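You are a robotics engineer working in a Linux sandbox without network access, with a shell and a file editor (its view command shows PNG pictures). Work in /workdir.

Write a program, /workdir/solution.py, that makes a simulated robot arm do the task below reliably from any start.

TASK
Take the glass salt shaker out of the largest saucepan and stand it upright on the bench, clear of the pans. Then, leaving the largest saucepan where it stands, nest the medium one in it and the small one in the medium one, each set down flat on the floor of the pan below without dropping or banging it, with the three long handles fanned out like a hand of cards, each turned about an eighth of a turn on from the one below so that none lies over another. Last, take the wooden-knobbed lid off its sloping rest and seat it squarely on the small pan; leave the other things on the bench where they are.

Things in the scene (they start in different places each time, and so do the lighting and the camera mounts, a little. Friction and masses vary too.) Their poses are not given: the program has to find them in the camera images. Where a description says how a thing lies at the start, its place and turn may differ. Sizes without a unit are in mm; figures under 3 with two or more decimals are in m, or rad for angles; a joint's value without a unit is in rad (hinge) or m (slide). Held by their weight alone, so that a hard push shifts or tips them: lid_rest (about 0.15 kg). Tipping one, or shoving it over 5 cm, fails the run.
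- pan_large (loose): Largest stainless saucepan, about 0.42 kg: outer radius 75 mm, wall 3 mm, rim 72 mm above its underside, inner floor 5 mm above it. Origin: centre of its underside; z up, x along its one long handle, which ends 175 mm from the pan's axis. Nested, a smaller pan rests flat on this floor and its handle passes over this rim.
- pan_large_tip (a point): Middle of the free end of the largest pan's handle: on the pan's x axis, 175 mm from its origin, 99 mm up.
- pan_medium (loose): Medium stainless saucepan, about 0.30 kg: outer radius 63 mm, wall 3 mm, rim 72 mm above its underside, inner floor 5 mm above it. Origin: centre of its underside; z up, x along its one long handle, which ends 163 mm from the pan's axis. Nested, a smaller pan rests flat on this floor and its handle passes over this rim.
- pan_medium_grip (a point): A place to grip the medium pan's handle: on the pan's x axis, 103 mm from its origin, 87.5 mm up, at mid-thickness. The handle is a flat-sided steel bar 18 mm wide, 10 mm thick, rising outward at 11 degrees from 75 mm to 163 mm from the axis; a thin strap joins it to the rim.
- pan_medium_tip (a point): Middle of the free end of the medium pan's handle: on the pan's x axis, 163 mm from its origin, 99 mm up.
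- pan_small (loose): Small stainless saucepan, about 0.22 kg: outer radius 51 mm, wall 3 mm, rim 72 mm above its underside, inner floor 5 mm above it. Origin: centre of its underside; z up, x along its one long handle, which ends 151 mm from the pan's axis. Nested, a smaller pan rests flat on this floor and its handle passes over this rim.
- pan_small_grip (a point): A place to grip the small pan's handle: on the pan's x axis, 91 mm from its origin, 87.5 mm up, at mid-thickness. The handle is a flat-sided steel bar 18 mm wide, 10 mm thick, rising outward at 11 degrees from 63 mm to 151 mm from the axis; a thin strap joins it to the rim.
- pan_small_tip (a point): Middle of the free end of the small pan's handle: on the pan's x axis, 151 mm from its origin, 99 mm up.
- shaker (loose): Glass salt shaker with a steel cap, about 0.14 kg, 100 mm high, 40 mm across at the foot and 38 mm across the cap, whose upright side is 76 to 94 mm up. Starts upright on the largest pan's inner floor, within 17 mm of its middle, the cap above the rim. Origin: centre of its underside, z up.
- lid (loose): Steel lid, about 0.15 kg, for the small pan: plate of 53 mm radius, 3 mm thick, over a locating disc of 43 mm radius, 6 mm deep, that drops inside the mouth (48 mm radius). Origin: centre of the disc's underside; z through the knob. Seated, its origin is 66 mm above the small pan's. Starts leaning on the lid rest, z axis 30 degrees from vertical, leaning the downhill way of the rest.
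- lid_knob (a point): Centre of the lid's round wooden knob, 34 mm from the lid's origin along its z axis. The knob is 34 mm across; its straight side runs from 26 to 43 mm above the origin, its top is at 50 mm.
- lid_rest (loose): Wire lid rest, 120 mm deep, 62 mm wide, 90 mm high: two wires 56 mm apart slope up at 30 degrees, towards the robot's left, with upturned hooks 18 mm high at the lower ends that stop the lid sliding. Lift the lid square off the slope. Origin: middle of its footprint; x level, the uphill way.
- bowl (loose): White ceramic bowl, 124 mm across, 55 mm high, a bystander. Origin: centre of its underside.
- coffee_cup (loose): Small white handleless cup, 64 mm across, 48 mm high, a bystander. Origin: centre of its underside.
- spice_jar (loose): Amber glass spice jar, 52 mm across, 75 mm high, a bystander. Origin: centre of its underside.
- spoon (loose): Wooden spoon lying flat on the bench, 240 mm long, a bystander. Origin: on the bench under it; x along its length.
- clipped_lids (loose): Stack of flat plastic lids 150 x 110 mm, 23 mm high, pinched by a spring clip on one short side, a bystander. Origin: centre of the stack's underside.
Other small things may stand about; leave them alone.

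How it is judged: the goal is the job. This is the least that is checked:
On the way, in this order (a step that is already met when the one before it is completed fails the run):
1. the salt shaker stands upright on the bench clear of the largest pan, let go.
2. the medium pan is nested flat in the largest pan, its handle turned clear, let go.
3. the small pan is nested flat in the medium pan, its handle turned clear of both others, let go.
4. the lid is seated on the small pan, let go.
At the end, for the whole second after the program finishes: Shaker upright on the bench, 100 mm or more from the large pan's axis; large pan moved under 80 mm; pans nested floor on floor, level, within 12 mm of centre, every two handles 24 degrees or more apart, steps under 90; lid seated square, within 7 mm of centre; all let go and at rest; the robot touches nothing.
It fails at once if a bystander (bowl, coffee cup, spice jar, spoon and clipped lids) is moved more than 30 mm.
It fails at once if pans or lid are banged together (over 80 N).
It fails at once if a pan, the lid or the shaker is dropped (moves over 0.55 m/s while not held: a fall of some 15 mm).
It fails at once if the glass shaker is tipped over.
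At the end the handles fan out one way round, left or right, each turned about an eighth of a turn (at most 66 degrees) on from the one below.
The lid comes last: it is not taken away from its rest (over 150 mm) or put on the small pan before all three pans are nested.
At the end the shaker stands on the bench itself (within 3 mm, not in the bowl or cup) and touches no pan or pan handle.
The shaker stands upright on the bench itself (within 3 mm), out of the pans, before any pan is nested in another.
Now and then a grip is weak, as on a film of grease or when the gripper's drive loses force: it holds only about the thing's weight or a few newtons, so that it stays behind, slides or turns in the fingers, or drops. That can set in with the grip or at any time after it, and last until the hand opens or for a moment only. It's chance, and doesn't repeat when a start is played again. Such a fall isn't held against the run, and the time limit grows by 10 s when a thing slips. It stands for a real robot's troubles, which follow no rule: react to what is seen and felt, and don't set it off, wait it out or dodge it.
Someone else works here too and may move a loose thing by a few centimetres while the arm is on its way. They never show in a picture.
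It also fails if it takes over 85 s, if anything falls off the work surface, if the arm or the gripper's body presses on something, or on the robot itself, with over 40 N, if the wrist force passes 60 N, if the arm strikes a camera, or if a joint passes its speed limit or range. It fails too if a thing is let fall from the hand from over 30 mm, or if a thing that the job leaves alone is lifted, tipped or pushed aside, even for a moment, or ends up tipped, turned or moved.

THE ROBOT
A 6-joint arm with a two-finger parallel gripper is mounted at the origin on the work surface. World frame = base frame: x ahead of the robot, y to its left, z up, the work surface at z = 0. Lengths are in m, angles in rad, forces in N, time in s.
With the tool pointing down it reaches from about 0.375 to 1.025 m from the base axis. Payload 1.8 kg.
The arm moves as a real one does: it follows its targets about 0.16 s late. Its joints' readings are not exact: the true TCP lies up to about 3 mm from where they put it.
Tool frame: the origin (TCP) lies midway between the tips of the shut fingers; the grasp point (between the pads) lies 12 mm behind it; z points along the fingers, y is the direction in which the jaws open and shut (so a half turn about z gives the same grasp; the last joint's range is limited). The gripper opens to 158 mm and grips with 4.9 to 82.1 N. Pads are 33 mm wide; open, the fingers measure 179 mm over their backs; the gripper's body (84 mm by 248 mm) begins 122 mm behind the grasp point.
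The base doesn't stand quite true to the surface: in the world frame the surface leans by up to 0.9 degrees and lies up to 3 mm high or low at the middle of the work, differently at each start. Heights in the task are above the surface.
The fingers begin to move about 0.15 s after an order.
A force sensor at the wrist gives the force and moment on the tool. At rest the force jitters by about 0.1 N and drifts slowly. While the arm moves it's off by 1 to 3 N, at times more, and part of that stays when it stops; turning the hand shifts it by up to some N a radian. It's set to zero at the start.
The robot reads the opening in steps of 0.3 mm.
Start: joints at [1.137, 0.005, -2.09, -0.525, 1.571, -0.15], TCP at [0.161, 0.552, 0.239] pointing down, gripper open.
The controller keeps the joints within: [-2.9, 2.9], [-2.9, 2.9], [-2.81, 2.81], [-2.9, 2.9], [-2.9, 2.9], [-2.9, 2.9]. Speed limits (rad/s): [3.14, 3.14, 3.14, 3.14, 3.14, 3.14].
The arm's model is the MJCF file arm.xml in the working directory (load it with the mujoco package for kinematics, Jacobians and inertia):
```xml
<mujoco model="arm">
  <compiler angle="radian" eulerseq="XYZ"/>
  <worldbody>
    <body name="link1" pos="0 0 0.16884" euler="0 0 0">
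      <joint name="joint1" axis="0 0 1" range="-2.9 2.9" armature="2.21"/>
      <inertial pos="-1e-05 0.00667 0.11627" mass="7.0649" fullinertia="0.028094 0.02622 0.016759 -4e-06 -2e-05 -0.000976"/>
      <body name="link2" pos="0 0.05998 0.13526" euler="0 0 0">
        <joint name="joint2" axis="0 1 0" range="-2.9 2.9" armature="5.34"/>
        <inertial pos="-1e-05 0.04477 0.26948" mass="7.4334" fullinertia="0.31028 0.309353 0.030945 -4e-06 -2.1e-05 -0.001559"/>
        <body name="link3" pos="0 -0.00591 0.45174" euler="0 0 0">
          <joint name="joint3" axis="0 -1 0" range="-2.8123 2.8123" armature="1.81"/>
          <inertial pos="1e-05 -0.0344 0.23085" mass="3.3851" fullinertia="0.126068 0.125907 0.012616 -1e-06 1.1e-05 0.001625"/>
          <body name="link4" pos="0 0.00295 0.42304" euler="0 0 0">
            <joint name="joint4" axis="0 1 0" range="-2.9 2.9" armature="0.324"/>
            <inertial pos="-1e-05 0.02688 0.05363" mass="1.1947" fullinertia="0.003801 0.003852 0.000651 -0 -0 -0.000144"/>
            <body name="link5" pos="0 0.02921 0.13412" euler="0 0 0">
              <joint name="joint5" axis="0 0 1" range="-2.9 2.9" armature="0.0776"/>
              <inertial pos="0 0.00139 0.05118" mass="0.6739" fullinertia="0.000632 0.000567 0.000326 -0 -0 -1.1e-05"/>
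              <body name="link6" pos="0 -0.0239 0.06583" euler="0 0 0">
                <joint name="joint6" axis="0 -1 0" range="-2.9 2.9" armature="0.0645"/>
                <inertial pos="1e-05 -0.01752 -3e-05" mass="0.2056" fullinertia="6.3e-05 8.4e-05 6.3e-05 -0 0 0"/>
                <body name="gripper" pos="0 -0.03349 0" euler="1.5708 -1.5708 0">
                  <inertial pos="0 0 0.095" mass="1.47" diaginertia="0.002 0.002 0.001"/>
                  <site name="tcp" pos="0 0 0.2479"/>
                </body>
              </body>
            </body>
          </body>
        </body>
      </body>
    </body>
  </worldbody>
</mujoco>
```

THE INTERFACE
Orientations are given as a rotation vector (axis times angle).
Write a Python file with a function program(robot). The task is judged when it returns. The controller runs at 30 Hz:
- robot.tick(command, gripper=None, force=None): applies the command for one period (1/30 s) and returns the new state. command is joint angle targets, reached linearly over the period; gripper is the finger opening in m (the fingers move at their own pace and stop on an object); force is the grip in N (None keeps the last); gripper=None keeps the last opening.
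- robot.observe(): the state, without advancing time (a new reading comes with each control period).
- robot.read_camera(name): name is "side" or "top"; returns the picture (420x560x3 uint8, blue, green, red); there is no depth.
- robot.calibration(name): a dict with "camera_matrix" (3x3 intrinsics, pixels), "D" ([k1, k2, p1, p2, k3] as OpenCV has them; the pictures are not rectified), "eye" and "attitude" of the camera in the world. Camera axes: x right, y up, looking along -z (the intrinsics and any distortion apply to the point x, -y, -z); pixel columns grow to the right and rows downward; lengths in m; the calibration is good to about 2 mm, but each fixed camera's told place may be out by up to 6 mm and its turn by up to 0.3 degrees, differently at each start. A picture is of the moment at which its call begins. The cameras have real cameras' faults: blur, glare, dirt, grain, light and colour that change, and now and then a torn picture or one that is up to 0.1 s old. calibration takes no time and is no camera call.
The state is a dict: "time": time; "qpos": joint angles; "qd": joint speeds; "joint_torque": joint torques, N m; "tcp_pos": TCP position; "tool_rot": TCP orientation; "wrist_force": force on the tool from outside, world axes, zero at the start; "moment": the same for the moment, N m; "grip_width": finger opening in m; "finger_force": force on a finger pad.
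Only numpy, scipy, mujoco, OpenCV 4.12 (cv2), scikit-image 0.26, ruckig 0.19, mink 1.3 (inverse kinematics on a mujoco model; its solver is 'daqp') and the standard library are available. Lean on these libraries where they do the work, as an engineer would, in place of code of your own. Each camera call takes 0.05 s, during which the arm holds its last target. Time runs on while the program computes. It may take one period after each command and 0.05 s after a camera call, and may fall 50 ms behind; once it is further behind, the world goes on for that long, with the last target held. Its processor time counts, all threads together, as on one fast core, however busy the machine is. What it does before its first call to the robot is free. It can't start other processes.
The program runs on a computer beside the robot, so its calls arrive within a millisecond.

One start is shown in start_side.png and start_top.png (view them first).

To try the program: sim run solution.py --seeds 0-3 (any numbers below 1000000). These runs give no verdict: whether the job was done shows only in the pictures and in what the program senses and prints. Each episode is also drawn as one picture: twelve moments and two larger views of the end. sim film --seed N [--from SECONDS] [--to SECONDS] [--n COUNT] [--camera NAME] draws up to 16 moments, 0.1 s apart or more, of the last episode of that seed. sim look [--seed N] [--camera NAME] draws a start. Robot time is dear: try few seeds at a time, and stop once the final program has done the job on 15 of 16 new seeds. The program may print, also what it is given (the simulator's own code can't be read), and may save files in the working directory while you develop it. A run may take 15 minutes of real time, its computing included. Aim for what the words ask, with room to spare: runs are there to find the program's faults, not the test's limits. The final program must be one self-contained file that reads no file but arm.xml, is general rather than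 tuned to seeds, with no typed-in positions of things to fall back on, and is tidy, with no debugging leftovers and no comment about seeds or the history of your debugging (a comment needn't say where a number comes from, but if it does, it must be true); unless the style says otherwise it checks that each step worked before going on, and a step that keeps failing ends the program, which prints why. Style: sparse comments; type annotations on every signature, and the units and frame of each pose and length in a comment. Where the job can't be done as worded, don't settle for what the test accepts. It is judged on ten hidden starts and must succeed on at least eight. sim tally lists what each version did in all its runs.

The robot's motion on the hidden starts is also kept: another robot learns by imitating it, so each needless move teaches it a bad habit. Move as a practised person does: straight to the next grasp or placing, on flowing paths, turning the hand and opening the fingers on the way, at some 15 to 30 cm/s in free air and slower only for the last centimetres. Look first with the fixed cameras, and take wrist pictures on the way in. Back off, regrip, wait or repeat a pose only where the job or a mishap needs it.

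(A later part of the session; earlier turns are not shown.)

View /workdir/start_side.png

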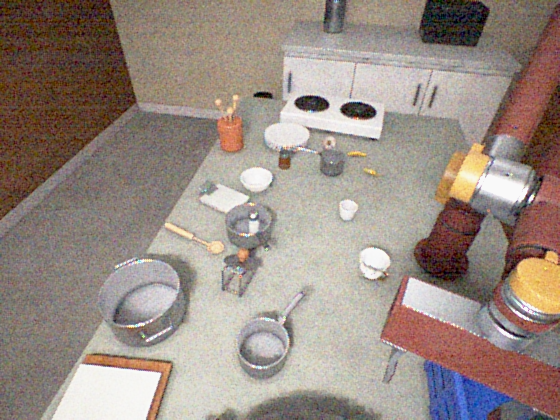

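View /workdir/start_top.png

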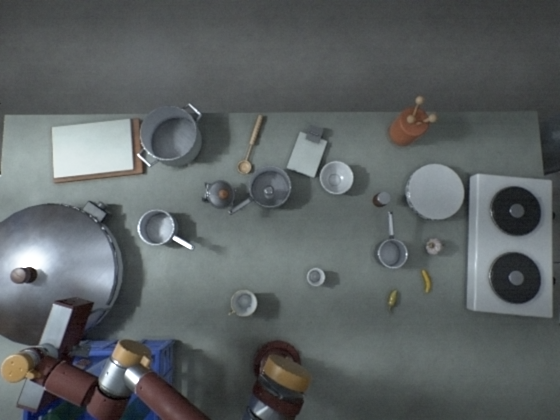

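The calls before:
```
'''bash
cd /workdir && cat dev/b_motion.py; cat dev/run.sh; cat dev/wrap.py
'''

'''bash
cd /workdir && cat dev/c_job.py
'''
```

```text


# ---------------------------------------------------------------- moving the arm

def hand_of(state: dict) -> Pose:
    return pose_of(state["tcp_pos"], state["tool_rot"]) @ pose_of(-PAD_DEPTH * UP)


class Stroke:
    """A jerk-limited change of stance. Strokes overlap in time and add up to a flowing path."""

    def __init__(self, change: Array, length: float, speed: float, start: float) -> None:
        self.change, self.length, self.start = change, max(length, 1e-6), start
        request, self.profile = ruckig.InputParameter(1), ruckig.Trajectory(1)
        request.current_position, request.target_position = [0.0], [self.length]
        request.max_velocity, request.max_acceleration, request.max_jerk = [speed], [0.8], [4.0]
        ruckig.Ruckig(1).calculate(request, self.profile)

    def time_left(self, now: float) -> float:
        return self.start + self.profile.duration - now

    def still_to_go(self, now: float) -> Array:
        elapsed = min(max(now - self.start, 0.0), self.profile.duration)
        return self.change * (1 - self.profile.at_time(elapsed)[0][0] / self.length)


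class Arm:
    """Steers the hand, which is the tool frame moved back to the grasp point.

    A stance is the world position (m) of a pivot fixed in the hand, then the hand's yaw and its
    tilts about the world's x and y (rad).
    """

    def __init__(self, model: mujoco.MjModel, robot: Any) -> None:
        self.robot, self.state = robot, robot.observe()
        self.ordered = mink.Configuration(model, np.array(self.state["qpos"]))
        self.actual = mujoco.MjData(model)
        self.task = mink.FrameTask("tcp", "site", position_cost=1.0, orientation_cost=0.5)
        self.limits = [mink.ConfigurationLimit(model, min_distance_from_limits=0.015)]
        self.pivot = np.zeros(3)  # m, hand frame
        self.strokes: list[Stroke] = []
        self.clock = 0.0
        self.goal = self.stance(self.hand, yaw_of(self.hand))
        self.history = deque([self.state], maxlen=12)
        self.opening, self.force = float(self.state["grip_width"]), 20.0

    @property
    def hand(self) -> Pose:
        return hand_of(self.state)

    def stance(self, hand: Pose, near_yaw: float) -> Array:
        tilt = Rotation.align_vectors(-hand[:3, 2], UP)[0].as_rotvec()
        yaw = near_yaw + wrap(yaw_of(pose_of(rotvec=-tilt) @ hand) - near_yaw)
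        return np.r_[apply(hand, self.pivot)[0], yaw, tilt[:2]]

    def hand_at(self, stance: Array) -> Pose:
        return (pose_of(stance[:3], (*stance[4:], 0)) @ pose_of(rotvec=stance[3] * UP)
                @ TOOL_DOWN @ pose_of(-self.pivot))

    def turn_about(self, pivot: Array) -> None:
        """Choose the pivot (m, hand frame) that the following strokes move in straight lines."""
        self.goal[:3] = apply(self.hand_at(self.goal), pivot)[0]
        self.pivot = pivot

    def command(self, lead: float = 0.0) -> Array:
        return self.goal - sum(stroke.still_to_go(self.clock + lead) for stroke in self.strokes)

    def move(self, change: Array, speed: float) -> None:
        """Start a stroke, at a speed (m/s) that holds for the pivot and for the hand; a radian counts as 0.18 m."""
        track = [self.hand_at(self.goal + share * change)[:3, 3] for share in np.linspace(0, 1, 6)]
        length = max(np.linalg.norm(change[:3]), 5 * np.linalg.norm(np.diff(track, axis=0), axis=1).max(),
                     0.18 * np.linalg.norm(change[3:]))
        self.strokes.append(Stroke(change, length, speed, self.clock))
        self.goal = self.goal + change

    def shift(self, offset: Array, speed: float) -> None:
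        """Move by a world offset (m)."""
        self.move(np.r_[offset, 0, 0, 0], speed)

    def move_to_height(self, height: float, speed: float) -> None:
        self.shift((height - self.goal[2]) * UP, speed)

    def move_over(self, stance: Array, speed: float) -> None:
        """Move to a stance, but for its height."""
        self.move((stance - self.goal) * (1, 1, 0, 1, 1, 1), speed)

    def time_left(self) -> float:
        return max((stroke.time_left(self.clock) for stroke in self.strokes), default=0.0)

    def halt(self) -> None:
        """Drop the strokes and stay where the hand really is."""
        self.goal, self.strokes = self.stance(self.hand, self.command()[3]), []

    def tick(self, lead: float = 0.0) -> None:
        late = self.robot.observe()["time"] - self.state["time"]
        self.clock += PERIOD + min(late, 0.05)
        self.strokes = [stroke for stroke in self.strokes if stroke.time_left(self.clock) > 0]
        before = self.ordered.q
        self.task.set_target(mink.SE3.from_matrix(self.hand_at(self.command(lead)) @ pose_of(PAD_DEPTH * UP)))
        for _ in range(2):
            step = mink.solve_ik(self.ordered, [self.task], 1.0, "daqp", damping=1e-6, limits=self.limits)
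            self.ordered.integrate_inplace(step, 1.0)
        self.ordered.update(np.clip(self.ordered.q, before - 0.13, before + 0.13))
        self.state = self.robot.tick(self.ordered.q, self.opening, self.force)
        self.history.append(self.state)

    def jaw_moment(self) -> float:
        """The recent moment (N m) about the jaws' axis, less what accelerating the hand takes."""
        states, hand = list(self.history)[-8:], self.hand
        if len(states) < 8:
            return 0.0
        times = np.array([state["time"] for state in states])
        acceleration = 2 * np.polyfit(times - times[-1], [state["tcp_pos"] @ hand[:3, 0] for state in states], 2)[0]
        return float(np.mean([state["moment"] @ hand[:3, 1] for state in states[1:-1]]) + 0.25 * acceleration)

    def pieces(self) -> list[Array]:
        """Convex pieces (m, world) that enclose the arm."""
        self.actual.qpos[:] = self.state["qpos"]
        mujoco.mj_kinematics(self.ordered.model, self.actual)
        joints = np.vstack([self.actual.xpos[2:], apply(self.hand, -0.2 * UP)])
        bulk = np.vstack([circle(1, 0, 8), circle(0.7, 0.7, 6), circle(0.7, -0.7, 6), UP, -UP])
        radii = (0.085, 0.065, 0.055, 0.05, 0.045, 0.045)
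        links = [np.vstack([a + r * bulk, b + r * bulk]) for a, b, r in zip(joints, joints[1:], radii)]
        half = self.state["grip_width"] / 2
        gripper = [box((-0.042, -0.124, -0.21), (0.042, 0.124, -0.122))]
        gripper += [box((-0.019, s * half, -0.122), (0.019, s * (half + 0.018), PAD_DEPTH)) for s in (-1, 1)]
        return links + [apply(self.hand, piece) for piece in gripper]


def wrist_angle(position: Array, yaw: float) -> float:
    """Roughly the last joint's angle (rad) with the hand down at a world position (m) and yaw (rad)."""
    return float(np.arctan2(position[1], position[0]) - np.arcsin(0.062 / np.hypot(*position[:2])) - yaw)
#!/bin/bash
# usage: run.sh seeds [verbose]
cd /workdir; cat dev/a_vision.py dev/b_motion.py dev/c_job.py > solution.py
(cat solution.py dev/wrap.py; echo "_VERB=${2:-0}"; echo "_INJ=dict(${3})"; echo "$4") > dev/t.py
sim run dev/t.py --seeds $1 | tee data/last.txt | tee -a data/all.txt


# ======== development wrapper
import pickle as _pk, time as _tm, traceback as _tb
_LOG=dict(states=[],ev=[],looks=[],pics=[])
_R=[None]
def _ev(*a): _LOG['ev'].append('%6.2f '%_R[0].observe()['time']+' '.join(str(x) for x in a))
class _Proxy:
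    def __init__(s,r): s.r=r; s.w=False; s.t0={}
    def __getattr__(s,k): return getattr(s.r,k)
    def tick(s,q,g=None,f=None):
        J=_R[1]
        for n,(ph,d,dur,ff) in _INJ.items():
            if J.held==n and n not in s.t0:
                o=(J.scene.pose[n]-J.origin[n][1])[:3,3]; e=(J.scene.pose[n]-J.destination(n))[:3,3]
                if (ph=='up' and o[2]>d) or (ph=='go' and np.linalg.norm(o[:2])>d) or (ph=='dn' and np.linalg.norm(e)<d): s.t0[n]=J.arm.clock; _ev('!! inject',n)
            if J.held==n and n in s.t0 and J.arm.clock-s.t0[n]<dur: f=min(f,ff)
            if J.held!=n and n in s.t0: s.t0[n]=-99
        st=s.r.tick(q,g,f); _LOG['states'].append(dict(st,cmd=np.array(q),open=g,held=_R[1].held,force=f))
        w=bool(_R[1].held) and st['finger_force']<.7*_R[1].arm.force
        if w!=s.w: _ev('!! force',_R[1].held,'%.1f'%st['finger_force'])
        s.w=w; return st
def _hook(owner,name,fmt=None):
    f=getattr(owner,name) if not isinstance(owner,dict) else owner[name]
    def g(*a,**k):
        _ev('>',name,*[x for x in a if isinstance(x,(str,float))])
        try: return f(*a,**k)
        except Mishap as m:
            _ev('!!',name,m); raise
    setattr(owner,name,g)
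for _n in 'loosen_in_place reach grip carry set_down let_go recover put_back find_again can_carry_on nudge_off_rim seen_level withdraw'.split():
    if hasattr(Job,_n): _hook(Job,_n)
_m=Scene.measure
def _measure(s,name,view,parts=()):
    if not _LOG['states']: return _m(s,name,view,parts)
    a=s.pose[name].copy(); b=copy.deepcopy(s); e=_m(s,name,view,parts); iv=s.judge(name,[view],s.pose[name][None])[1][0]
    d=np.linalg.solve(a,s.pose[name])
    _ev('   measure',name,s.support[name],view.camera,'ev %.2f/%.2f'%(e,iv),'d',np.round((s.pose[name]-a)[:3,3]*1e3,1),np.round(np.degrees(cv2.Rodrigues(d[:3,:3])[0].ravel()),1),'cam',np.round((s.pose[view.camera]-b.pose[view.camera])[:3,3]*1e3,1))
    _LOG['looks'].append((_R[0].observe()['time'],name,view.camera,view.lens.matrix,view.colour,view.arm,b.__dict__,copy.deepcopy(s).__dict__)); return e
Scene.measure=_measure
_f=follow
def follow(s,names,views):
    a=s.pose[names[0]].copy(); t=_tm.process_time(); r=_f(s,names,views); d=(s.pose[names[0]]-a)[:3,3]*1e3
    _ev('  follow',names,r,np.round(d,1),'MOVED' if np.linalg.norm(d)>5 else '','%.0f ms'%(1e3*(_tm.process_time()-t))); return r
_rf=refit_in_hand
def refit_in_hand(s,n,h,v,su):
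    a=s.pose[n].copy(); r=_rf(s,n,h,v,su); d=np.linalg.solve(a,s.pose[n]); ang=np.degrees(cv2.Rodrigues(d[:3,:3])[0].ravel())
    _ev('  refit',n,su,'%.2f'%r,np.round(d[:3,3]*1e3,1),np.round(ang,1),'!!' if su or abs(ang).max()>1.5 or np.linalg.norm(d[:3,3])>.004 else ''); return r
_rl=relocate
def relocate(s,n,g,v):
    r=_rl(s,n,g,v); _ev('!! relocate',n,s.support[n],'%.2f'%r,np.round(s.pose[n][:3,3],3),round(np.degrees(yaw_of(s.pose[n])))); return r
_st=Scene.settle
def _settle(s,name,sup):
    if s.support.get(name)=='hand' and s is _R[1].scene:
        fr,h,_=s.seat(name,sup); l=np.linalg.solve(s.pose[fr],s.pose[name]); _ev('  settle',name,np.round((l[:3,3]-h*UP)*1e3,1),np.round(np.degrees(l[2,:2]),1))
    _st(s,name,sup)
Scene.settle=_settle
_p=program
_ji=Job.__init__
def _init(s,*a):
    _R.append(s); _ji(s,*a); _ev('surveyed fan',s.fan_side,{n:(*np.round(s.scene.pose[n][:2,3],3).tolist(),round(np.degrees(yaw_of(s.scene.pose[n])))) for n in THINGS})
Job.__init__=_init
_lk=Job.look
def _look(s,*a,**k):
    r=_lk(s,*a,**k)
    if not _LOG['states']: _LOG['first']=[(v.camera,v.lens.matrix,v.colour,v.arm) for v in r]
    return r
Job.look=_look
def program(robot):
    _R[0]=_Proxy(robot)
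    try: _p(_R[0])
    except Exception: print(_tb.format_exc())
    finally:
        try:
            _ev('end'); _LOG['cal']={c:robot.calibration(c) for c in CAMERAS}
            _LOG['final']={c:robot.read_camera(c) for c in CAMERAS}
        except BaseException: pass
        tag=str(_tm.time_ns())[-12:]; _LOG['scene']=_R[1].scene.__dict__; _LOG['bench']=getattr(_R[1],'bench',None)
        _pk.dump(_LOG,open('/workdir/data/r_%s.pkl'%tag,'wb')); print('LOG',tag)
        print('\n'.join(e for e in _LOG['ev'] if _VERB or '!!' in e or 'MOVED' in e or 'settle' in e or e.endswith(' end') or 'seen_level' in e or 'nudge' in e or 'put_back' in e or 'False' in e and 'follow' in e))
```

```text


# ---------------------------------------------------------------- the job

@dataclass
class Plan:
    hold: Pose  # the hand in the thing's frame
    opening: float  # m
    pick_yaw: float  # rad, world, unwrapped
    place_yaw: float  # rad, world, unwrapped


class Job:
    TRAVEL, LIFT, DESCENT, CREEP = 0.27, 0.20, 0.12, 0.02  # m/s
    HEADROOM = 0.03  # m over the things on a track
    ATTEMPTS = 5

    def __init__(self, model: mujoco.MjModel, robot: Any) -> None:
        self.robot, self.arm = robot, Arm(model, robot)
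        self.lenses = {camera: Lens(robot.calibration(camera)) for camera in CAMERAS}
        self.hand = self.arm.hand
        self.held: str | None = None
        self.unchecked: str | None = None  # set down, and not yet seen to be there
        self.origin: dict[str, tuple[str, Pose]] = {}  # each thing's support and pose before it was picked up
        self.recovering = self.grip_faltered = False
        self.empty_moment = self.loaded_moment = 0.0  # N m about the jaws' axis
        self.shaker_place = np.zeros(3)  # m, world
        self.plan = Plan(TOOL_DOWN, 0.0, 0.0, 0.0)
        for attempt in range(self.ATTEMPTS):
            views = self.look(frames=2 + attempt)
            try:
                self.scene = survey(self.lenses, views)
                break
            except Mishap as mishap:
                reason = mishap
        else:
            raise Failure(reason)
        self.fan_side = choose_fan(self.scene)
        self.bench = open_bench(self.scene, views[0])

    # ---- time and senses

    def tick(self, lead: float = 0.0) -> None:
        self.arm.tick(lead)
        state, before, self.hand = self.arm.state, self.hand, self.arm.hand
        if self.held:
            self.scene.pose[self.held] = self.hand @ np.linalg.solve(before, self.scene.pose[self.held])
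            if state["grip_width"] < GRIP_WIDTH[self.held] - 0.006:
                self.held = None
                raise Mishap("it slipped out of the fingers")
            if state["finger_force"] < 0.65 * self.arm.force:
                self.grip_faltered = True
                lifted = (self.scene.pose[self.held] - self.origin[self.held][1])[:3, 3]
                if np.linalg.norm(lifted) < 0.03 and not self.recovering:
                    raise WeakGrip("the grip went weak")
        if np.linalg.norm(state["wrist_force"]) > 20 and not self.recovering:
            raise Mishap("the hand bumped into something")

    def run_until(self, time_left: float = 0.0) -> None:
        while self.arm.time_left() > time_left:
            self.tick()

    def pause(self, duration: float) -> None:
        for _ in range(round(duration / PERIOD)):
            self.tick()

    def run_to_touch(self, limit: float, time_left: float = 0.0) -> bool:
        """Go on until the upward force on the hand passes a limit (N). Returns whether it did."""
        while self.arm.time_left() > time_left:
            self.tick()
            if self.arm.state["wrist_force"][2] > limit:
                self.arm.halt()
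                return True
        return False

    def upward_force(self) -> float:
        return float(np.mean([state["wrist_force"][2] for state in list(self.arm.history)[-5:]]))

    def look(self, *names: str, cameras: tuple[str, ...] = CAMERAS, frames: int = 1) -> list[View]:
        """Views of the surroundings of some things, or of the whole bench."""
        views = []
        for camera in cameras:
            if self.arm.strokes:
                self.tick(lead=0.025)  # the arm holds its target during the camera call
            lens = self.lenses[camera]
            if names:
                middles = np.array([self.scene.pose[name][:3, 3] + 0.05 * UP for name in names])
                lens = lens.cropped(self.scene.pose[camera], middles, 0.25)
            pieces = self.arm.pieces()
            views.append(View(camera, lens, [self.robot.read_camera(camera) for _ in range(frames)], pieces))
        return views

    def check_on(self, name: str, views: list[View]) -> bool:
        """Follow a thing that someone may have moved. False if it is plainly gone."""
        stack = sorted(self.scene.stack(name), key=THINGS.index)
        if name == "shaker" and "large" in stack:
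            follow(self.scene, ["shaker", "large"], views)
            stack = [name]
        return follow(self.scene, stack, views)

    def in_hand(self, name: str) -> Pose:
        """The held thing's pose in the hand frame."""
        return np.linalg.solve(self.hand, self.scene.pose[name])

    # ---- planning

    def destination(self, name: str) -> Pose:
        if name in PAN_RADIUS:
            return fanned(self.scene, name, self.fan_side)
        place = self.shaker_place if name == "shaker" else self.scene.pose["small"][:2, 3]
        return self.scene.resting(name, BELOW[name], place, yaw_of(self.scene.pose[name]))

    def in_place(self, name: str) -> bool:
        scene = self.scene
        if scene.support[name] != BELOW[name]:
            return False
        if name == "shaker":
            return bool(np.linalg.norm((scene.pose[name] - scene.pose["large"])[:2, 3]) > 0.115
                        and gaps(scene.pose[name][:3, 3], fan_outline(scene, self.fan_side)) > 0.035)
        error = np.linalg.solve(self.destination(name), scene.pose[name])
        covered = name in scene.support.values()
        return covered or (abs(yaw_of(error)) < 0.2 and (name != "lid" or np.linalg.norm(error[:2, 3]) < 0.0065))

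    def plan_grasp(self, name: str) -> Plan:
        """The grasp with room for the fingers and the least turning within the wrist's range."""
        pose, end, now = self.scene.pose[name], self.destination(name), self.arm.goal[3]
        points, spins, turns = [grip_point(name)], [0.0], [0.0]
        if name in PAN_RADIUS:
            points = handle_point(name, np.array([0.040, 0.034, 0.050, 0.060, 0.070]))
            turns = wrap(yaw_of(end) - yaw_of(pose)) + 2 * np.pi * np.arange(-1, 2)
        elif self.scene.support[name] == "rest":
            spins = 0.3 * np.arange(-2, 3)
        else:
            spins = now - yaw_of(pose) + 0.4 * np.arange(-3, 5)
        obstacles, options = obstacles_to(self.scene, name), []
        for point, spin, play in product(points, spins, (0.034, 0.024, 0.016)):
            fingers = apply(pose @ pose_of(point, spin * UP) @ TOOL_DOWN, finger_points(name, play))
            awkward = 200 * crowding(obstacles, fingers[:, None]) + 40 * np.linalg.norm(point - grip_point(name)) - 80 * play
            awkward += 3 * abs(spin) * (self.scene.support[name] == "rest")
            start_point, end_point = (apply(p, point)[0] for p in (pose, end))
            for flip, turn in product(np.pi * np.arange(-2, 3), turns):
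                yaw = yaw_of(pose) + spin + flip
                wrist = max(abs(wrist_angle(start_point, yaw)), abs(wrist_angle(end_point, yaw + turn)))
                cost = awkward + abs(yaw - now) + 1.5 * abs(turn) + 200 * max(wrist - 2.7, 0)
                options.append((cost, point, spin + flip, play, yaw, turn))
        _, point, spin, play, yaw, turn = min(options, key=lambda option: option[0])
        return Plan(pose_of(point, spin * UP) @ TOOL_DOWN, GRIP_WIDTH[name] + play, yaw, yaw + turn)

    # ---- picking up

    def reach(self, name: str) -> None:
        """Bring the open fingers round a thing, looking at it on the way."""
        arm, scene = self.arm, self.scene

        def stance(standoff: float) -> Array:
            return arm.stance(scene.pose[name] @ self.plan.hold @ pose_of(-standoff * UP), self.plan.pick_yaw)

        def follow_and_replan(views: list[View]) -> bool:
            before = scene.pose[name]
            if not self.check_on(name, views):
                raise Mishap("it is not where it was")
            moved = np.linalg.norm((scene.pose[name] - before)[:2, 3]) > 0.006
            if moved:
                self.plan = self.plan_grasp(name)
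                arm.opening = self.plan.opening
            return moved

        self.plan = self.plan_grasp(name)
        if np.allclose(stance(0.0), arm.goal, 0, [0.006] * 3 + [0.1] * 3):
            return
        height = skyline(scene, arm.goal[:3], stance(0.05)[:3], 0.06) + self.HEADROOM + PAD_DEPTH
        if arm.goal[2] < height:
            arm.move_to_height(height, self.LIFT)
            self.run_until(0.35)
        arm.move_over(stance(0.05), self.TRAVEL)
        self.run_until(max(arm.time_left() - 0.3, 1.5))
        arm.opening = self.plan.opening
        self.run_until(1.5)
        arm.move_to_height(min(arm.goal[2], height), self.DESCENT)
        self.run_until(0.7)

        previous, self.unchecked = self.unchecked, None
        views = self.look(name, previous or name)
        if previous and not (self.check_on(previous, views) and self.in_place(previous)):
            raise Mishap("it is not where it was set down", previous)
        self.tick()
        follow_and_replan(views)
        for _ in range(self.ATTEMPTS):
            arm.move_over(stance(0.05), self.TRAVEL)
            self.run_until(0.35)
            limit = self.upward_force() + 8
            arm.move(stance(0.0) - arm.goal, self.DESCENT)
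            self.run_until(arm.time_left() - 0.15)
            if not follow_and_replan(self.look(name, cameras=("side",))):
                break
            arm.halt()
            arm.move_to_height(stance(0.05)[2], self.DESCENT)
        else:
            raise Mishap("it does not keep still")
        if self.run_to_touch(limit, 0.1):
            raise Mishap("the fingers met something on the way down")

    def grip(self, name: str) -> None:
        arm, scene = self.arm, self.scene
        self.origin[name] = scene.support[name], scene.pose[name]
        arm.force = GRIP_FORCE[name]
        while arm.opening > GRIP_WIDTH[name] - 0.004:
            arm.opening -= 0.14 * PERIOD
            self.tick()
        self.empty_moment = arm.jaw_moment()
        arm.opening = 0.0
        self.pause(0.27)
        if abs(arm.state["grip_width"] - GRIP_WIDTH[name]) > 0.004:
            raise Mishap("the fingers did not close on it squarely")
        self.held, self.grip_faltered = name, False
        scene.grasp(name, self.hand)
        if name != "lid":
            scene.measure(name, self.look(name, cameras=("side",))[0])
        arm.turn_about(self.in_hand(name)[:3, 3])
        self.loaded_moment = self.empty_moment - HANDLE_MOMENT.get(name, 0.0) * np.sign(arm.pivot[0])

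    def free(self, name: str) -> None:
        grid, room = self.bench
        for offset in way_out(self.scene, name, grid[room == 0]):
            self.arm.shift(offset, self.DESCENT)
            self.run_until(0.3)

    # ---- carrying

    def watch_until(self, name: str, time_left: float) -> None:
        """Go on while feeling for a pan that swings in the fingers, and look when it feels so."""
        arm, next_look = self.arm, 0.0
        while arm.time_left() > time_left:
            self.tick()
            lifted = self.scene.pose[name][2, 3] - self.origin[name][1][2, 3]
            if name not in PAN_RADIUS or lifted < 0.025 or arm.clock < next_look:
                continue
            moment = arm.jaw_moment()
            if (moment - self.loaded_moment) * np.sign(arm.pivot[0]) > 0.55 * HANDLE_MOMENT[name]:
                next_look = arm.clock + 0.4
                if self.seen_level(name):
                    self.loaded_moment = moment

    def seen_level(self, name: str) -> bool:
        """Whether the cameras show the moving pan still level. It is a mishap if they show it turned."""
        pitches = np.radians(np.r_[0:80:2.0])
        evidence, in_view = np.zeros(len(pitches)), 0.0
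        for camera in CAMERAS:
            views = self.look(name, cameras=(camera,))
            poses = slipped_poses(self.scene.pose[name], self.hand, pitches, np.zeros((1, 3)))
            # The picture may be up to three periods old.
            lags = [hand_of(state) @ np.linalg.inv(self.hand) for state in list(self.arm.history)[-4:]]
            found, weight = self.scene.judge(name, views, np.vstack([lag @ poses for lag in lags]))
            evidence += found.reshape(len(lags), -1).max(0)
            in_view += weight[-len(pitches)]
        level = evidence[:3].max()
        if evidence.max() > max(level + 0.25, 0.3) or (in_view > 1.5 and level < 0):
            raise Mishap("it turned in the fingers")
        return level > 0.3

    def carry(self, name: str) -> None:
        """Bring the held thing over its destination."""
        arm, scene, below = self.arm, self.scene, BELOW[name]

        def stance() -> Array:
            return arm.stance(self.destination(name) @ np.linalg.inv(self.in_hand(name)), self.plan.place_yaw)

        half_width = PAN_RADIUS.get(name, 0.05) + 0.025
        height = skyline(scene, arm.goal[:3], stance()[:3], half_width) + self.HEADROOM
        height += half_width * np.hypot(*scene.pose[name][:2, 2]) * (0.3 if name == "lid" else 1.0)
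        arm.move_to_height(max(height, arm.goal[2]), self.LIFT)
        self.watch_until(name, 0.42)
        arm.move_over(stance(), self.TRAVEL)
        if below == "bench":
            self.run_until(0.45)
            return
        self.watch_until(name, 0.75)
        self.check_on(below, self.look(below))
        arm.move_over(stance(), self.TRAVEL)
        self.watch_until(name, 0.55)
        arm.move_to_height(scene.pose[below][2, 3] + RIM + 0.025, self.DESCENT)
        self.watch_until(name, 0.0)

        for _ in range(self.ATTEMPTS):
            self.pause(0.13)
            views = self.look(name, cameras=("side",), frames=2)
            refit_in_hand(scene, name, self.hand, views, self.grip_faltered)
            self.grip_faltered = False
            arm.turn_about(self.in_hand(name)[:3, 3])
            self.check_on(below, views)
            if np.linalg.norm(stance()[4:]) > MOST_TILT:
                raise Mishap("it turned in the fingers")
            correction = stance() - arm.goal
            arm.move_over(stance(), self.DESCENT)
            if np.linalg.norm(correction[:2]) < 0.006 and np.linalg.norm(correction[4:]) < 0.06:
                return
            arm.move_to_height(max(arm.goal[2], scene.pose[below][2, 3] + RIM + 0.025), self.DESCENT)
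            self.run_until()
        raise Mishap("it will not line up")

    # ---- setting down

    def set_down(self, name: str) -> None:
        arm, scene = self.arm, self.scene
        height, touch = self.destination(name)[2, 3], self.upward_force() + 3.5

        def proud() -> float:
            return scene.pose[name][2, 3] - height

        def creep(speed: float) -> None:
            arm.move_to_height(height - 0.012, speed)
            if not self.run_to_touch(touch):
                raise Mishap("it met no support")

        arm.move_to_height(height + 0.006, {"shaker": 0.15, "lid": 0.06}.get(name, self.DESCENT))
        if not self.run_to_touch(touch + 3, 0.15):
            creep(self.CREEP)
        if name == "lid" and proud() > 0.004:
            self.nudge_off_rim()
            creep(self.CREEP)
        if name in PAN_RADIUS and 0.006 < proud() < RIM - 0.025:
            # Inside and on its far edge: a light grip lets it turn flat.
            arm.force = LIGHT_GRIP
            self.pause(0.3)
            creep(2 * self.CREEP)
        if proud() > {"shaker": 0.025, "lid": 0.0075}.get(name, 0.012):
            raise Mishap("it came to rest too high")
        slip = max(abs(proud()) - 0.003, 0) + 0.002 * self.grip_faltered
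        scene.loosen([name], self.hand, [0.0005 + slip / 2, 0.0005, 0.0007 + slip, 0.005, 0.02, 0.003])
        scene.settle(name, BELOW[name])
        self.unchecked = name

    def nudge_off_rim(self) -> None:
        """Ease the lid a little way from the side on which it bears."""
        self.pause(0.1)
        pressed, free = self.arm.state, self.arm.history[0]
        force, moment = (pressed[key] - free[key] for key in ("wrist_force", "moment"))
        moment = moment - np.cross(-0.27 * UP, force)  # about the lid, 0.27 m below the sensor
        side = np.cross(UP, moment)
        self.arm.shift(-0.004 * side / (np.linalg.norm(side) + 1e-9) + 0.0015 * UP, self.CREEP)
        self.run_until()
        self.pause(0.1)

    def let_go(self) -> None:
        arm = self.arm
        width, self.held = arm.state["grip_width"], None
        arm.opening = max(arm.opening, self.plan.opening)
        for _ in range(30):
            self.tick()
            if arm.state["grip_width"] > min(width + 0.003, arm.opening - 0.002):
                break
        arm.turn_about(np.zeros(3))

    # ---- after a mishap

    def can_carry_on(self, name: str) -> bool:
        """Whether the held thing can still be set down by tilting the hand."""
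        scene = self.scene
        if name == "shaker":
            self.bench[1][gaps(self.bench[0], self.shaker_place[None]) < 0.06] = 0
            return True
        self.pause(0.4)
        views = self.look(name, frames=2)
        evidence = refit_in_hand(scene, name, self.hand, views, True)
        self.arm.turn_about(self.in_hand(name)[:3, 3])
        self.loaded_moment = self.arm.jaw_moment()
        if name == "lid":
            return True
        barely_lifted = np.linalg.norm((scene.pose[name] - self.origin[name][1])[:3, 3]) < 0.07
        bears_load = (self.empty_moment - self.loaded_moment) * np.sign(self.arm.pivot[0]) > 0.5 * HANDLE_MOMENT[name]
        tilt = np.arccos(abs(self.in_hand(name)[2, 2]))
        firm = self.arm.state["finger_force"] > 0.65 * GRIP_FORCE[name]
        return firm and evidence > 0.2 and tilt < MOST_TILT and (bears_load or not barely_lifted)

    def put_back(self, name: str) -> None:
        """Lay a pan that hangs in the fingers down where it came from, far edge first."""
        arm, scene = self.arm, self.scene
        arm.turn_about(np.zeros(3))
        origin = self.origin[name][1]
        grasp = arm.stance(origin @ self.plan.hold, self.plan.pick_yaw)
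        back = heading(yaw_of(origin))
        span, rise = PAN_RADIUS[name] + self.plan.hold[0, 3], self.plan.hold[2, 3]
        strut = np.hypot(span, rise)  # from the grip to the far edge of the pan's base

        def setback(angle: float) -> float:
            return 0.8 * (span - strut * np.cos(min(angle, np.pi / 2)))

        if np.linalg.norm((arm.goal - grasp)[:2]) > 0.04:
            over = grasp.copy()
            over[:3] -= setback(np.arctan2(rise, span) + np.arccos(abs(self.in_hand(name)[2, 2]))) * back
            arm.move_to_height(skyline(scene, arm.goal[:3], over[:3], 0.12) + strut + self.HEADROOM, self.LIFT)
            self.run_until(0.2)
            arm.move_over(over, self.LIFT)
            self.run_until(0.2)
            arm.move_to_height(origin[2, 3] + strut + 0.02, self.DESCENT)
            self.run_until(0.2)
            arm.move_to_height(grasp[2], 0.04)
            self.run_to_touch(self.upward_force() + 3.5)
        arm.force = LIGHT_GRIP
        # Back first and down later: the arc on which the pan turns about its far edge.
        for _ in range(3):
            arm.move_over(grasp, 0.1)
            self.run_until(0.6 * arm.time_left())
            arm.move_to_height(grasp[2], 0.07)
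            if not self.run_to_touch(10) or arm.goal[2] < grasp[2] + 0.012:
                break
            grasp[:3] += 0.025 * back
        self.pause(0.2)

    def find_again(self, name: str) -> None:
        """Rise, and look for a thing where it may have come to rest; step aside if the arm is in the way."""
        arm, scene = self.arm, self.scene
        last = scene.pose[name]
        guesses = [("bench", last, 0.15)]
        if name in self.origin:
            guesses.append((*self.origin[name], 0.05))
        if scene.support[name] != "hand":
            guesses.append((scene.support[name], last, 0.09))
        if name != "shaker" and np.linalg.norm((last - scene.pose[BELOW[name]])[:2, 3]) < 0.09:
            guesses.append((BELOW[name], scene.pose[BELOW[name]], 0.012))
        arm.move_to_height(max(arm.goal[2], 0.165), self.LIFT)
        self.run_until()
        for swing in (0.0, 0.55, -1.1):
            turn = pose_of(rotvec=-np.sign(last[1, 3]) * swing * UP)
            arm.move(np.r_[apply(turn, arm.goal[:3])[0] - arm.goal[:3], yaw_of(turn), 0, 0], self.TRAVEL)
            self.run_until()
            self.pause(0.3)
            trial = copy.deepcopy(scene)
            if relocate(trial, name, guesses, self.look(frames=2)) > (0.8 if name == "lid" else 1.3):
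                scene.adopt(trial)
                return
        raise Failure(f"cannot find the {name} standing anywhere")

    def loosen_in_place(self, name: str) -> None:
        """Return a thing that has hardly been lifted, and open the fingers for a fresh grip."""
        arm, scene = self.arm, self.scene
        support, origin = self.origin[name]
        arm.turn_about(np.zeros(3))
        grasp = arm.stance(origin @ self.plan.hold, self.plan.pick_yaw)
        if np.linalg.norm((arm.goal - grasp)[:3]) > 0.003:
            arm.move(grasp - arm.goal, 0.06)
            self.run_to_touch(self.upward_force() + 10)
            self.pause(0.15)
        self.let_go()
        scene.loosen([name], self.hand, [0.002, 0.002, 0.003, 0.02, 0.04, 0.02])
        scene.settle(name, support)
        self.pause(0.1)
        self.check_on(name, self.look(name, cameras=("side",)))

    def recover(self, name: str, mishap: Mishap) -> None:
        self.arm.halt()
        try:
            if isinstance(mishap, WeakGrip):
                self.loosen_in_place(name)
                return
            if self.held and self.can_carry_on(name):
                return
            if self.held:
                self.put_back(name)
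        except Mishap as further:
            print(f"{name}: {further}")
            self.arm.halt()
        self.let_go()
        self.find_again(name)

    # ---- the whole job

    def transfer(self, name: str) -> None:
        if name == "shaker":
            self.shaker_place = shaker_place(self.scene, *self.bench, self.fan_side)
        if not self.held:
            self.reach(name)
            self.grip(name)
            self.free(name)
        self.carry(name)
        self.set_down(name)
        self.let_go()

    def withdraw(self) -> None:
        self.arm.move_to_height(max(self.arm.goal[2], 0.19), self.LIFT)
        self.run_until()
        self.pause(0.1)
        self.unchecked = None
        if not follow(self.scene, ["lid"], self.look("lid", cameras=("side",), frames=2)):
            raise Mishap("it is not where it was set down")

    def run(self) -> None:
        attempts: Counter[str] = Counter()
        reason = "it did not end up in its place"
        while name := next((name for name in BELOW if not self.in_place(name)), None):
            attempts[name] += 1
            if attempts[name] > self.ATTEMPTS:
                raise Failure(f"gave up on the {name}: {reason}")
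            try:
                self.transfer(name)
                if name == "lid":
                    self.withdraw()
            except Mishap as mishap:
                name, reason = mishap.thing or name, str(mishap)
                print(f"{name}: {reason}")
                self.recovering = True
                self.recover(name, mishap)
                self.recovering = False


def program(robot: Any) -> None:
    model = mujoco.MjModel.from_xml_path("arm.xml")
    try:
        Job(model, robot).run()
    except Failure as failure:
        print(f"stopped: {failure}")
```

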